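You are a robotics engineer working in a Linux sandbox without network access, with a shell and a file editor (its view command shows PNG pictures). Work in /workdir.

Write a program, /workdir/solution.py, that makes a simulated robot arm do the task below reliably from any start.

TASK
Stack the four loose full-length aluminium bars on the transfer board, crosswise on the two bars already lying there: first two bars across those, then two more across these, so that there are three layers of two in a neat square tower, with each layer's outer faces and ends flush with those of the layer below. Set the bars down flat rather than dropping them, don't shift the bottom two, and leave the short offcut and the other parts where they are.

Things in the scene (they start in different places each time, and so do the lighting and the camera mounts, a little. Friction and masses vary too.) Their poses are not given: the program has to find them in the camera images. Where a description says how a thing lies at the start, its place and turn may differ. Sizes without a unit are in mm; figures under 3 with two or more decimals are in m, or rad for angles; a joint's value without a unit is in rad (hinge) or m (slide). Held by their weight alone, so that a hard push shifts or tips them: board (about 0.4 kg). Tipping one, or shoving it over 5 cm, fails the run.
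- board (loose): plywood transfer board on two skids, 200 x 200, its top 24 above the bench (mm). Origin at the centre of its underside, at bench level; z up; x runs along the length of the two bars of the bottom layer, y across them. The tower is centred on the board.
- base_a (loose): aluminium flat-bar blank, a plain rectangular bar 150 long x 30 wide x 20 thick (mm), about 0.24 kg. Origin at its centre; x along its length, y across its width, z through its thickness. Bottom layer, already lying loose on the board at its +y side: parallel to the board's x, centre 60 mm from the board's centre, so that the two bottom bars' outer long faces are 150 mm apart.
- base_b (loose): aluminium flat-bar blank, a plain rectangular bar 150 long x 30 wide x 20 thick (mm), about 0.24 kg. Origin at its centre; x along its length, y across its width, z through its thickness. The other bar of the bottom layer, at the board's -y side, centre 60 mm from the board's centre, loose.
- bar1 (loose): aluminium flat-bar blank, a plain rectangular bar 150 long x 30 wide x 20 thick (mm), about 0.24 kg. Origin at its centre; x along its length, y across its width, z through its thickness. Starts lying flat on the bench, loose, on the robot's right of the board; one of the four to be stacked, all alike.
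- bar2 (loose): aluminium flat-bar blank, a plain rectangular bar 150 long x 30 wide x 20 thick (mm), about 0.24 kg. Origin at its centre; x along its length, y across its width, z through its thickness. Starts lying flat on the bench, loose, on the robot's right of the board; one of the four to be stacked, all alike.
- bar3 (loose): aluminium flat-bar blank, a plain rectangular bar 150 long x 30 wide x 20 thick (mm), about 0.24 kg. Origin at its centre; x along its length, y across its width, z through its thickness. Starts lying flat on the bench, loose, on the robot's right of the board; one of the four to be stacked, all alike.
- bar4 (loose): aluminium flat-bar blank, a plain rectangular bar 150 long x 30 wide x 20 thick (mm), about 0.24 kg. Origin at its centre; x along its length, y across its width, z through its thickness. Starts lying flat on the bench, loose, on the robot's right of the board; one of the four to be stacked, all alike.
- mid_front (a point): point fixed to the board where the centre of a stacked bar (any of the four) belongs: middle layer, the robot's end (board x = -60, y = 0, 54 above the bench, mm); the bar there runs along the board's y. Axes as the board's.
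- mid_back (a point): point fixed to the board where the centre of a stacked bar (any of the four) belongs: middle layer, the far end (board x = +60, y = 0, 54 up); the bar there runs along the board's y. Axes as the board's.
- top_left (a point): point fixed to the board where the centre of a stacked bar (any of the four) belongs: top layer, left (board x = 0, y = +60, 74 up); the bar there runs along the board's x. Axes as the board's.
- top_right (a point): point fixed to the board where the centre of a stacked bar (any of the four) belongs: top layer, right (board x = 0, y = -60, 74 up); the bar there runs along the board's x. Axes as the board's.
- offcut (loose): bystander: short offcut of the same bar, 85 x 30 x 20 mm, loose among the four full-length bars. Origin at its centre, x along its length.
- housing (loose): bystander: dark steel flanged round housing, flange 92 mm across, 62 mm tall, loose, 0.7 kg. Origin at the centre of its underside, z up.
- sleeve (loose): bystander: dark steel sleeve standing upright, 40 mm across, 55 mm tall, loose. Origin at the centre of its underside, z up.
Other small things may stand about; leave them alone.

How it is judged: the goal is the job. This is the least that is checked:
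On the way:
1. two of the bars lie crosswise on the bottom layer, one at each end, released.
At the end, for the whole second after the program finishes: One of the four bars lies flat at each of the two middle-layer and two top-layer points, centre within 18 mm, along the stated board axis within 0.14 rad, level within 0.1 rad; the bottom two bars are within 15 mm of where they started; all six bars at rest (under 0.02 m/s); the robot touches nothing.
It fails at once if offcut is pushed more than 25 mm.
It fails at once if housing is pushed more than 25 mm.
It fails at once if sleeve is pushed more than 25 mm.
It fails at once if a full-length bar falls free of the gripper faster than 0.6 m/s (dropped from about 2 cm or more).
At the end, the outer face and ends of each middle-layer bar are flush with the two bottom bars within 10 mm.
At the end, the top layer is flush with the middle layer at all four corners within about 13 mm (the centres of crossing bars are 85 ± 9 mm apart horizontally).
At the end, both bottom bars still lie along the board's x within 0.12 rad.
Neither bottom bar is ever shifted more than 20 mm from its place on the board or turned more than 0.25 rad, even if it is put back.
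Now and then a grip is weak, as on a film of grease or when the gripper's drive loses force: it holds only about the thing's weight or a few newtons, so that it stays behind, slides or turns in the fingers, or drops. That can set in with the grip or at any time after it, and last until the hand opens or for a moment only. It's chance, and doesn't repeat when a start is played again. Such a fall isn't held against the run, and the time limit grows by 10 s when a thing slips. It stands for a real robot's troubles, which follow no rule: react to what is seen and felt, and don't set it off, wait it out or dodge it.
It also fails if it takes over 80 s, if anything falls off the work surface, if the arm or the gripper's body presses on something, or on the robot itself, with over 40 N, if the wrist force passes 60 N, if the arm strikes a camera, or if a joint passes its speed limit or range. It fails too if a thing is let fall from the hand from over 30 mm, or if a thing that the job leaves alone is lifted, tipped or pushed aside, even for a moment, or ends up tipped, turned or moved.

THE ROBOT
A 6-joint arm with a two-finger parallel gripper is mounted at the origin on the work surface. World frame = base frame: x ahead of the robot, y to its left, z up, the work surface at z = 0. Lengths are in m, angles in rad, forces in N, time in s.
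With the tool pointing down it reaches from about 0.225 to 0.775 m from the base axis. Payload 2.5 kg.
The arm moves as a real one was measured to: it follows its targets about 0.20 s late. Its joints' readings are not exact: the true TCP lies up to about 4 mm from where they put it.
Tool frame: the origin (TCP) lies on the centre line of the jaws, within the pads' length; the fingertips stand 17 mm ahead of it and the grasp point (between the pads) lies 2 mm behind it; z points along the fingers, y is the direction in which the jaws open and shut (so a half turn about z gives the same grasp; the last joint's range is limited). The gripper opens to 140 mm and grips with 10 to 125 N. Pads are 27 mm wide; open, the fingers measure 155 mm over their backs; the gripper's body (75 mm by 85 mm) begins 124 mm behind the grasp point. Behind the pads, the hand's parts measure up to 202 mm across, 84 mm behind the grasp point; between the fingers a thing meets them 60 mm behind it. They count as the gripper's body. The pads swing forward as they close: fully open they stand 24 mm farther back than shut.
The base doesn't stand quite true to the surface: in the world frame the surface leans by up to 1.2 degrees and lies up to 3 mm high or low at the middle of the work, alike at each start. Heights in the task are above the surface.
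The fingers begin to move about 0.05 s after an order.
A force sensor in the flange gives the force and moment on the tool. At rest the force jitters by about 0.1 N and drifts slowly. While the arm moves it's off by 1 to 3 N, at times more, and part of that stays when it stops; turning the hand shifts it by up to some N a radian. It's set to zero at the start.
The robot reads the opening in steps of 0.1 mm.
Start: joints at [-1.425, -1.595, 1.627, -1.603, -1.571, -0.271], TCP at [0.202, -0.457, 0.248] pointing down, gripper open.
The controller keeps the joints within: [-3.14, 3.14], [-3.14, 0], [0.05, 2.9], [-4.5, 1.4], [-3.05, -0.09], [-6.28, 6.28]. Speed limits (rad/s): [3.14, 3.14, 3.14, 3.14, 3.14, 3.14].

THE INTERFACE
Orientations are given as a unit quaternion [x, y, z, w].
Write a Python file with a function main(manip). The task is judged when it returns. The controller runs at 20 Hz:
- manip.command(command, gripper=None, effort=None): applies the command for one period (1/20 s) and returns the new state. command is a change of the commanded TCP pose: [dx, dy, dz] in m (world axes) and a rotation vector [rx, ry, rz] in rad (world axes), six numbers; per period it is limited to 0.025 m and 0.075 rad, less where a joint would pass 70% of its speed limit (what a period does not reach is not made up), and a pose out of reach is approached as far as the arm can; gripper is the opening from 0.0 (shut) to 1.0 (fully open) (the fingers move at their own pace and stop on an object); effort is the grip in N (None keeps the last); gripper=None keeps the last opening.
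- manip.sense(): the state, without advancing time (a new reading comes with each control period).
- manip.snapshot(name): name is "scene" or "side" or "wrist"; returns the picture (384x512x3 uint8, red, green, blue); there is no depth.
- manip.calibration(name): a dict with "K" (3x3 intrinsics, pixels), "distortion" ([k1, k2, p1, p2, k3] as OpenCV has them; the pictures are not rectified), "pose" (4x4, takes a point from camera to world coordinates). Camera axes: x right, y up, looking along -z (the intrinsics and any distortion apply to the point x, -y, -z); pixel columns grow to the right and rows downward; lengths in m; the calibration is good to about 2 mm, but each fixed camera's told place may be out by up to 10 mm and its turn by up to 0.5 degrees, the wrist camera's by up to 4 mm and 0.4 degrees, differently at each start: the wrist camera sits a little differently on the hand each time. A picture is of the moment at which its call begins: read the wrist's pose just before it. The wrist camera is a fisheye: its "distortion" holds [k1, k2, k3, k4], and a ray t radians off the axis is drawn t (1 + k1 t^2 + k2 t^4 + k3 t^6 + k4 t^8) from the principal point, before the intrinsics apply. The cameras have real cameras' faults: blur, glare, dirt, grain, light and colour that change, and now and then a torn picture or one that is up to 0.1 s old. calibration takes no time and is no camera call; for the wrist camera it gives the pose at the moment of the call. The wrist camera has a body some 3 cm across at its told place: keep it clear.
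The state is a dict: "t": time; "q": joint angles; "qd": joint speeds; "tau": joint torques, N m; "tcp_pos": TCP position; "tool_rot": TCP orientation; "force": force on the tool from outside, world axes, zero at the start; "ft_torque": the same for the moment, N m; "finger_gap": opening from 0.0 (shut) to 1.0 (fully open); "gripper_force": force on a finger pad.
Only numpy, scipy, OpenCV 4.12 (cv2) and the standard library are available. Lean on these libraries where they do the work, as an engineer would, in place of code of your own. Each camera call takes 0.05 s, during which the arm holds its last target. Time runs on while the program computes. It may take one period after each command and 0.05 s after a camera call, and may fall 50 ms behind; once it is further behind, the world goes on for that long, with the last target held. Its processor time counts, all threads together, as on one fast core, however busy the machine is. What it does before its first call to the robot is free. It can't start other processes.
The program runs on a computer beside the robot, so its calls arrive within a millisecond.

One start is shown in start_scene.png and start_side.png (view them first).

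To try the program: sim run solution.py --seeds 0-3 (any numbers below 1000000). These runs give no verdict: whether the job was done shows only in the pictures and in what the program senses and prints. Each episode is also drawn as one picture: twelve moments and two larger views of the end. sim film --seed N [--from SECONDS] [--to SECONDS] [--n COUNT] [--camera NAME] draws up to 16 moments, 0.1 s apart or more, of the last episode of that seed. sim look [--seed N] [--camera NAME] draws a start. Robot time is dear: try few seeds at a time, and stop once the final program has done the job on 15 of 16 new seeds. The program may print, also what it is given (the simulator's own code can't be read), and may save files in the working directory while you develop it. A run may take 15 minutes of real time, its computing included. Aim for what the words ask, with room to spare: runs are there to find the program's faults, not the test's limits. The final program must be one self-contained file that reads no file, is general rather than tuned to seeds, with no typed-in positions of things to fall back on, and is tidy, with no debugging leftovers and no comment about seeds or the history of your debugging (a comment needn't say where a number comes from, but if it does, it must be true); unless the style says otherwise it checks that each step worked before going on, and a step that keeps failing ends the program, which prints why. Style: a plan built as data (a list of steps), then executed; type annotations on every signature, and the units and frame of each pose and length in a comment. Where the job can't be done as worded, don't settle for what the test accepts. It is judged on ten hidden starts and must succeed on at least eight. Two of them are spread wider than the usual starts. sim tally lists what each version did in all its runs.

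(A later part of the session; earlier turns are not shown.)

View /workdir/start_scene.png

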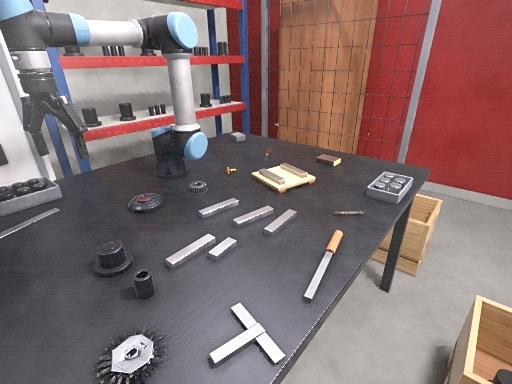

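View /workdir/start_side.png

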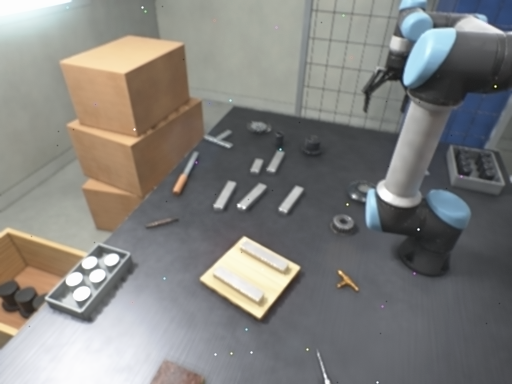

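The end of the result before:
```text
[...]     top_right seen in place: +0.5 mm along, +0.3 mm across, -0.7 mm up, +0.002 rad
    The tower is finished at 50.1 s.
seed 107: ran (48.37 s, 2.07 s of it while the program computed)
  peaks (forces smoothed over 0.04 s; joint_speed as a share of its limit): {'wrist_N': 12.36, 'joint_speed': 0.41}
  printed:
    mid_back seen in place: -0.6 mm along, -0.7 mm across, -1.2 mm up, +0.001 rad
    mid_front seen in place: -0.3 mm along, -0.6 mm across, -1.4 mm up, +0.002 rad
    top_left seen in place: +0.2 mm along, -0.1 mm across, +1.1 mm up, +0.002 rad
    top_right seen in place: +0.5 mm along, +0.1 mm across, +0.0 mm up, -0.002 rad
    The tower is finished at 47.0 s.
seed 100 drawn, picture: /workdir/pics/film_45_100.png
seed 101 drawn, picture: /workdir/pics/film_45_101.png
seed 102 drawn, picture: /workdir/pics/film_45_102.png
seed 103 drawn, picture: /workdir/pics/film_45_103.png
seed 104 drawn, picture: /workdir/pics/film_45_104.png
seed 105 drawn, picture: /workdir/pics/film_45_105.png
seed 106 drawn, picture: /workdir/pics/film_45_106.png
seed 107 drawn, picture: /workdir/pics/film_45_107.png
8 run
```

```bash
cd /workdir; sim run solution.py --seeds 108-115 | cut -c1-170; python3 - <<'E'
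import cv2,glob,numpy as np
T=[]
for s in range(100,116):
    im=cv2.imread(glob.glob(f'pics/film_*_{s}.png')[0]);w=im[675+110:675+330,130:400];d=im[675+90:675+400,700:1080]
    t=np.hstack([w,cv2.resize(d,(270,220),interpolation=cv2.INTER_AREA)]);cv2.putText(t,str(s),(3,16),0,.6,(0,255,255),2);T.append(t)
cv2.imwrite('m.png',np.vstack([np.hstack(T[i:i+4]) for i in range(0,16,4)]))
E
```

View /workdir/m.png

```text
seed 108: ran (48.21 s, 2.06 s of it while the program computed)
  peaks (forces smoothed over 0.04 s; joint_speed as a share of its limit): {'wrist_N': 13.65, 'joint_speed': 0.41}
  printed:
    mid_back seen in place: +0.1 mm along, -0.5 mm across, +0.4 mm up, +0.003 rad
    mid_front seen in place: -0.3 mm along, +0.0 mm across, -1.9 mm up, +0.009 rad
    top_left seen in place: +0.0 mm along, +0.0 mm across, +2.1 mm up, +0.007 rad
    top_right seen in place: +1.1 mm along, +0.1 mm across, +4.0 mm up, +0.001 rad
    The tower is finished at 46.9 s.
seed 109: ran (48.22 s, 1.62 s of it while the program computed)
  peaks (forces smoothed over 0.04 s; joint_speed as a share of its limit): {'wrist_N': 13.47, 'joint_speed': 0.41}
  printed:
    mid_back seen in place: +0.0 mm along, -0.6 mm across, +1.6 mm up, -0.000 rad
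    mid_front seen in place: +0.0 mm along, -0.5 mm across, +1.5 mm up, -0.002 rad
    top_left seen in place: +0.3 mm along, +0.3 mm across, -0.6 mm up, -0.002 rad
    top_right seen in place: +0.0 mm along, +0.0 mm across, +0.1 mm up, -0.006 rad
    The tower is finished at 46.9 s.
seed 110: ran (48.91 s, 1.96 s of it while the program computed)
  peaks (forces smoothed over 0.04 s; joint_speed as a share of its limit): {'wrist_N': 12.24, 'joint_speed': 0.41}
  printed:
    mid_back seen in place: -0.6 mm along, -0.2 mm across, +4.1 mm up, +0.004 rad
    mid_front seen in place: +0.5 mm along, -0.2 mm across, +3.1 mm up, +0.001 rad
    top_left seen in place: -0.6 mm along, +0.3 mm across, +1.0 mm up, +0.000 rad
    top_right seen in place: -0.2 mm along, +0.1 mm across, -0.1 mm up, +0.002 rad
    The tower is finished at 47.6 s.
seed 111: ran (48.02 s, 1.77 s of it while the program computed)
  peaks (forces smoothed over 0.04 s; joint_speed as a share of its limit): {'wrist_N': 12.95, 'joint_speed': 0.41}
  printed:
    mid_back seen in place: -0.3 mm along, -0.9 mm across, -0.1 mm up, +0.003 rad
    mid_front seen in place: -0.0 mm along, -0.7 mm across, -0.4 mm up, +0.004 rad
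    top_left seen in place: +0.1 mm along, +0.1 mm across, +0.8 mm up, +0.008 rad
    top_right seen in place: +0.3 mm along, +0.2 mm across, +1.1 mm up, +0.007 rad
    The tower is finished at 46.7 s.
seed 112: ran (48.91 s, 2.11 s of it while the program computed)
  peaks (forces smoothed over 0.04 s; joint_speed as a share of its limit): {'wrist_N': 11.89, 'joint_speed': 0.55}
  printed:
    mid_back seen in place: -0.4 mm along, -0.2 mm across, -1.5 mm up, -0.005 rad
    mid_front seen in place: +0.3 mm along, -0.2 mm across, +2.0 mm up, -0.002 rad
    top_left seen in place: +0.7 mm along, -0.1 mm across, +1.5 mm up, +0.008 rad
    top_right seen in place: +0.1 mm along, +0.2 mm across, +0.6 mm up, +0.009 rad
    The tower is finished at 47.6 s.
seed 113: ran (51.53 s, 1.73 s of it while the program computed)
  peaks (forces smoothed over 0.04 s; joint_speed as a share of its limit): {'wrist_N': 11.47, 'joint_speed': 0.41}
  printed:
    mid_back seen in place: -0.2 mm along, -0.3 mm across, -1.1 mm up, +0.004 rad
    mid_front seen in place: +0.2 mm along, -0.2 mm across, +0.4 mm up, +0.001 rad
    top_left seen in place: +0.9 mm along, +0.0 mm across, +3.9 mm up, -0.006 rad
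    top_right seen in place: +0.3 mm along, -0.3 mm across, +1.2 mm up, +0.013 rad
    The tower is finished at 50.2 s.
seed 114: ran (55.36 s, 2.21 s of it while the program computed)
  peaks (forces smoothed over 0.04 s; joint_speed as a share of its limit): {'wrist_N': 10.39, 'joint_speed': 0.41}
  printed:
    mid_back seen in place: +0.0 mm along, -0.8 mm across, -1.5 mm up, +0.003 rad
    mid_front seen in place: +0.4 mm along, -1.0 mm across, -2.3 mm up, +0.000 rad
    top_left seen in place: +0.2 mm along, -0.2 mm across, -0.4 mm up, +0.004 rad
    44.8 s, carry the bar to top_right: the bar slipped out of the fingers
    top_right seen in place: -0.1 mm along, +0.3 mm across, -0.5 mm up, +0.004 rad
    The tower is finished at 54.0 s.
seed 115: ran (48.13 s, 1.73 s of it while the program computed)
  peaks (forces smoothed over 0.04 s; joint_speed as a share of its limit): {'wrist_N': 12.86, 'joint_speed': 0.46}
  printed:
    mid_back seen in place: -0.1 mm along, -0.2 mm across, +2.2 mm up, +0.007 rad
    mid_front seen in place: -0.1 mm along, +0.1 mm across, +1.0 mm up, +0.009 rad
    top_left seen in place: +0.8 mm along, -0.1 mm across, +1.2 mm up, +0.006 rad
    top_right seen in place: -0.8 mm along, +0.2 mm across, +5.9 mm up, -0.014 rad
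    The tower is finished at 46.8 s.
seed 108 drawn, picture: /workdir/pics/film_53_108.png
seed 109 drawn, picture: /workdir/pics/film_53_109.png
seed 110 drawn, picture: /workdir/pics/film_53_110.png
seed 111 drawn, picture: /workdir/pics/film_53_111.png
seed 112 drawn, picture: /workdir/pics/film_53_112.png
seed 113 drawn, picture: /workdir/pics/film_53_113.png
seed 114 drawn, picture: /workdir/pics/film_53_114.png
seed 115 drawn, picture: /workdir/pics/film_53_115.png
8 run
```

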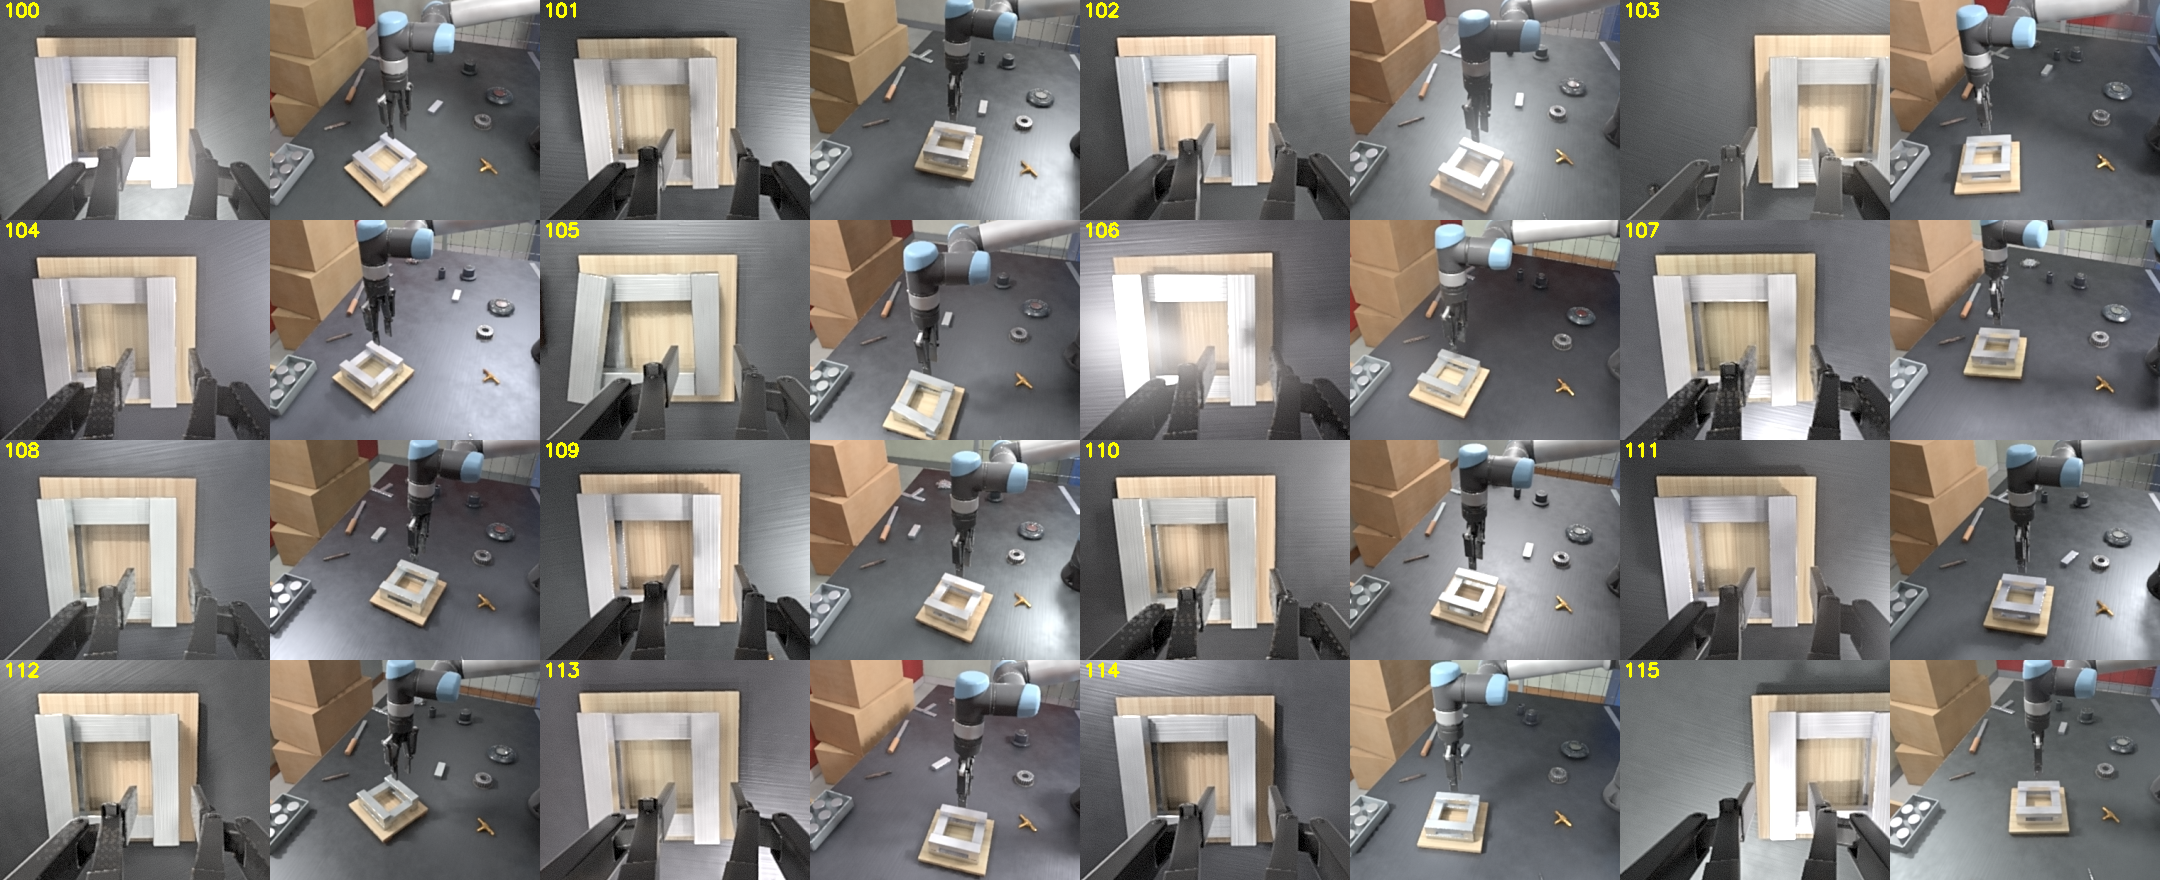

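```bash
cd /workdir; sim film --seed 105 --from 40.5 --to 51.9 --n 16 --camera side; sim film --seed 105 --from 40.5 --to 51.9 --n 16 --camera wrist; sim tally | tail -25
```

View /workdir/pics/film_45_105.png

```text
picture: /workdir/pics/part_3_105.png
picture: /workdir/pics/part_4_105.png
versions 1-3: 9 runs
version 4, dev.py: 2 runs, on seeds 0-1; peak wrist force 14 N, highest fall 0 mm, largest shift of a thing to be left alone 0 mm
version 5, dev.py: 3 runs, on seeds 2-4; peak wrist force 13 N, highest fall 21 mm, largest shift of a thing to be left alone 8 mm
version 6, dev.py: 1 runs, on seeds 2; peak wrist force 12 N, highest fall 9 mm, largest shift of a thing to be left alone 5 mm
version 7, dev.py: 4 runs, on seeds 4-7; peak wrist force 12 N, highest fall 60 mm, largest shift of a thing to be left alone 24 mm
version 8, dev.py: 1 runs, on seeds 4; peak wrist force 11 N, highest fall 31 mm, largest shift of a thing to be left alone 0 mm
version 9, dev2.py: 8 runs, on seeds 8-15; peak wrist force 14 N, highest fall 0 mm, largest shift of a thing to be left alone 0 mm
version 10, dev.py: 1 runs, on seeds 4; peak wrist force 11 N, highest fall 60 mm, largest shift of a thing to be left alone 0 mm
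version 11, dev.py: 3 runs, on seeds 16-18; peak wrist force 19 N, highest fall 50 mm, largest shift of a thing to be left alone 2 mm
version 12, dev.py: 1 runs, on seeds 16; peak wrist force 10 N, highest fall 10 mm, largest shift of a thing to be left alone 2 mm
version 13, dev.py: 1 runs, on seeds 4; peak wrist force 11 N, highest fall 60 mm, largest shift of a thing to be left alone 0 mm
version 14, dev.py: 3 runs, on seeds 17-19; peak wrist force 13 N, highest fall 48 mm, largest shift of a thing to be left alone 0 mm
version 15, solution.py as it stands: 16 runs, on seeds 100-115; peak wrist force 14 N, highest fall 2 mm, largest shift of a thing to be left alone 0 mm
```

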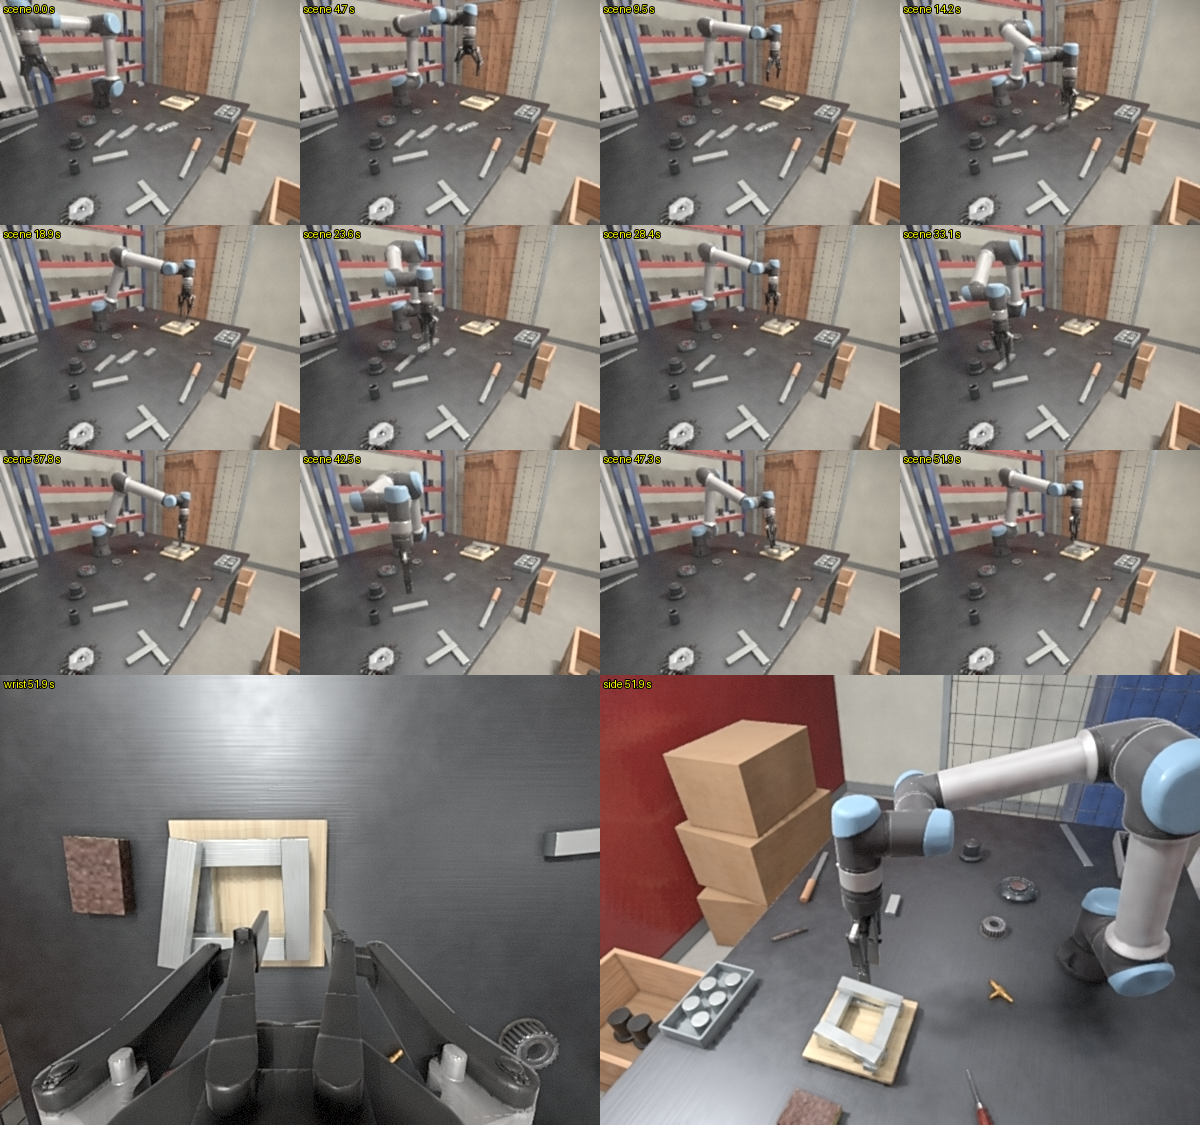

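```bash
cd /workdir; sim film --seed 105 --from 44.6 --to 49.1 --n 16 --camera wrist;  sim film --seed 105 --from 44.6 --to 49.1 --n 16 --camera side
```

View /workdir/pics/part_4_105.png

View /workdir/pics/part_5_105.png

```text
picture: /workdir/pics/part_5_105.png
picture: /workdir/pics/part_6_105.png
```

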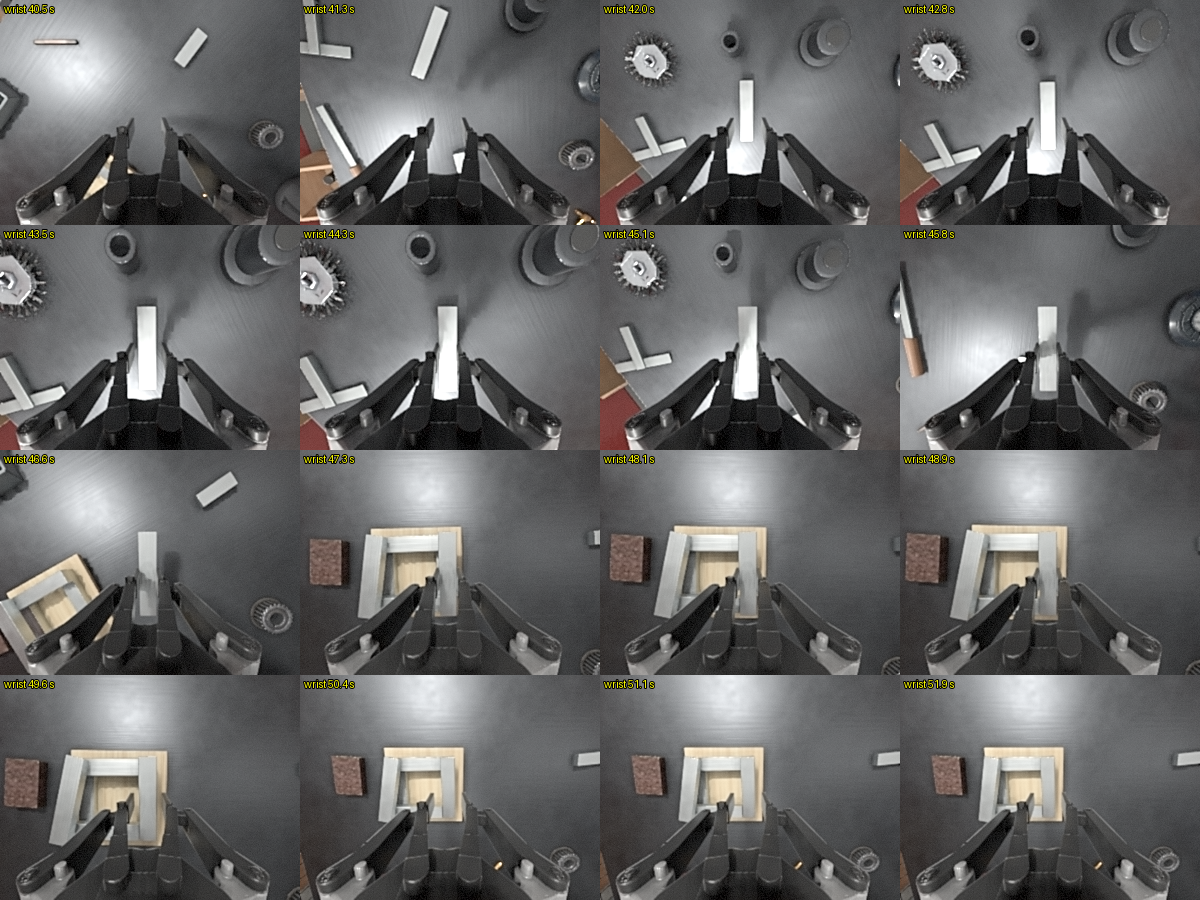

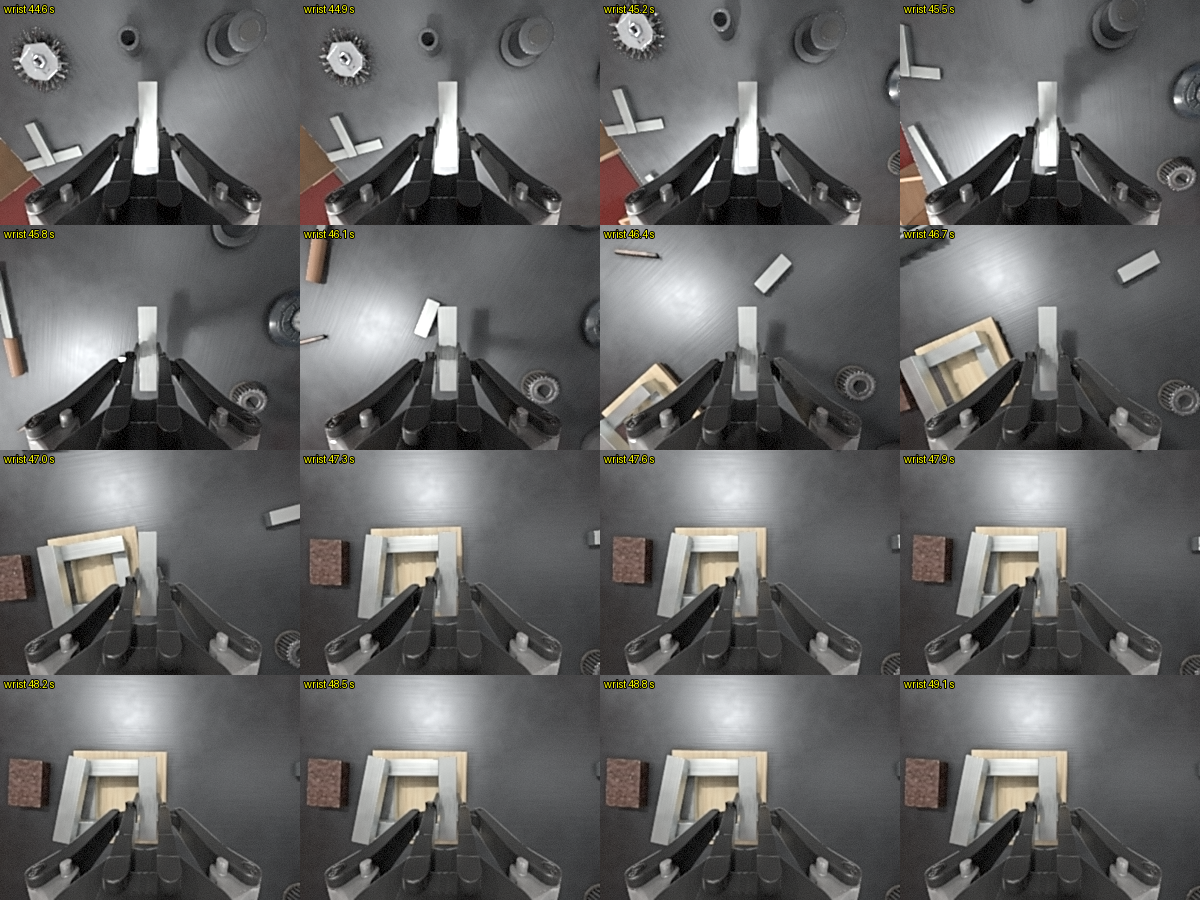

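```bash
cd /workdir; sim film --seed 105 --from 35.6 --to 40.1 --n 16 --camera wrist; sim film --seed 105 --from 35.6 --to 41.6 --n 16 --camera side; python3 -c "
import cv2,numpy as np,glob
a=[cv2.resize(cv2.imread(glob.glob(f'pics/film_*_{s}.png')[0])[y:y+190,x:x+220],None,fx=3.5,fy=3.5,interpolation=cv2.INTER_CUBIC) for s,x,y in((105,135,800),(105,750,930),(112,135,800))]
cv2.imwrite('m.png',np.hstack(a))"
```

View /workdir/pics/part_7_105.png

View /workdir/m.png

```text
picture: /workdir/pics/part_7_105.png
picture: /workdir/pics/part_8_105.png
```

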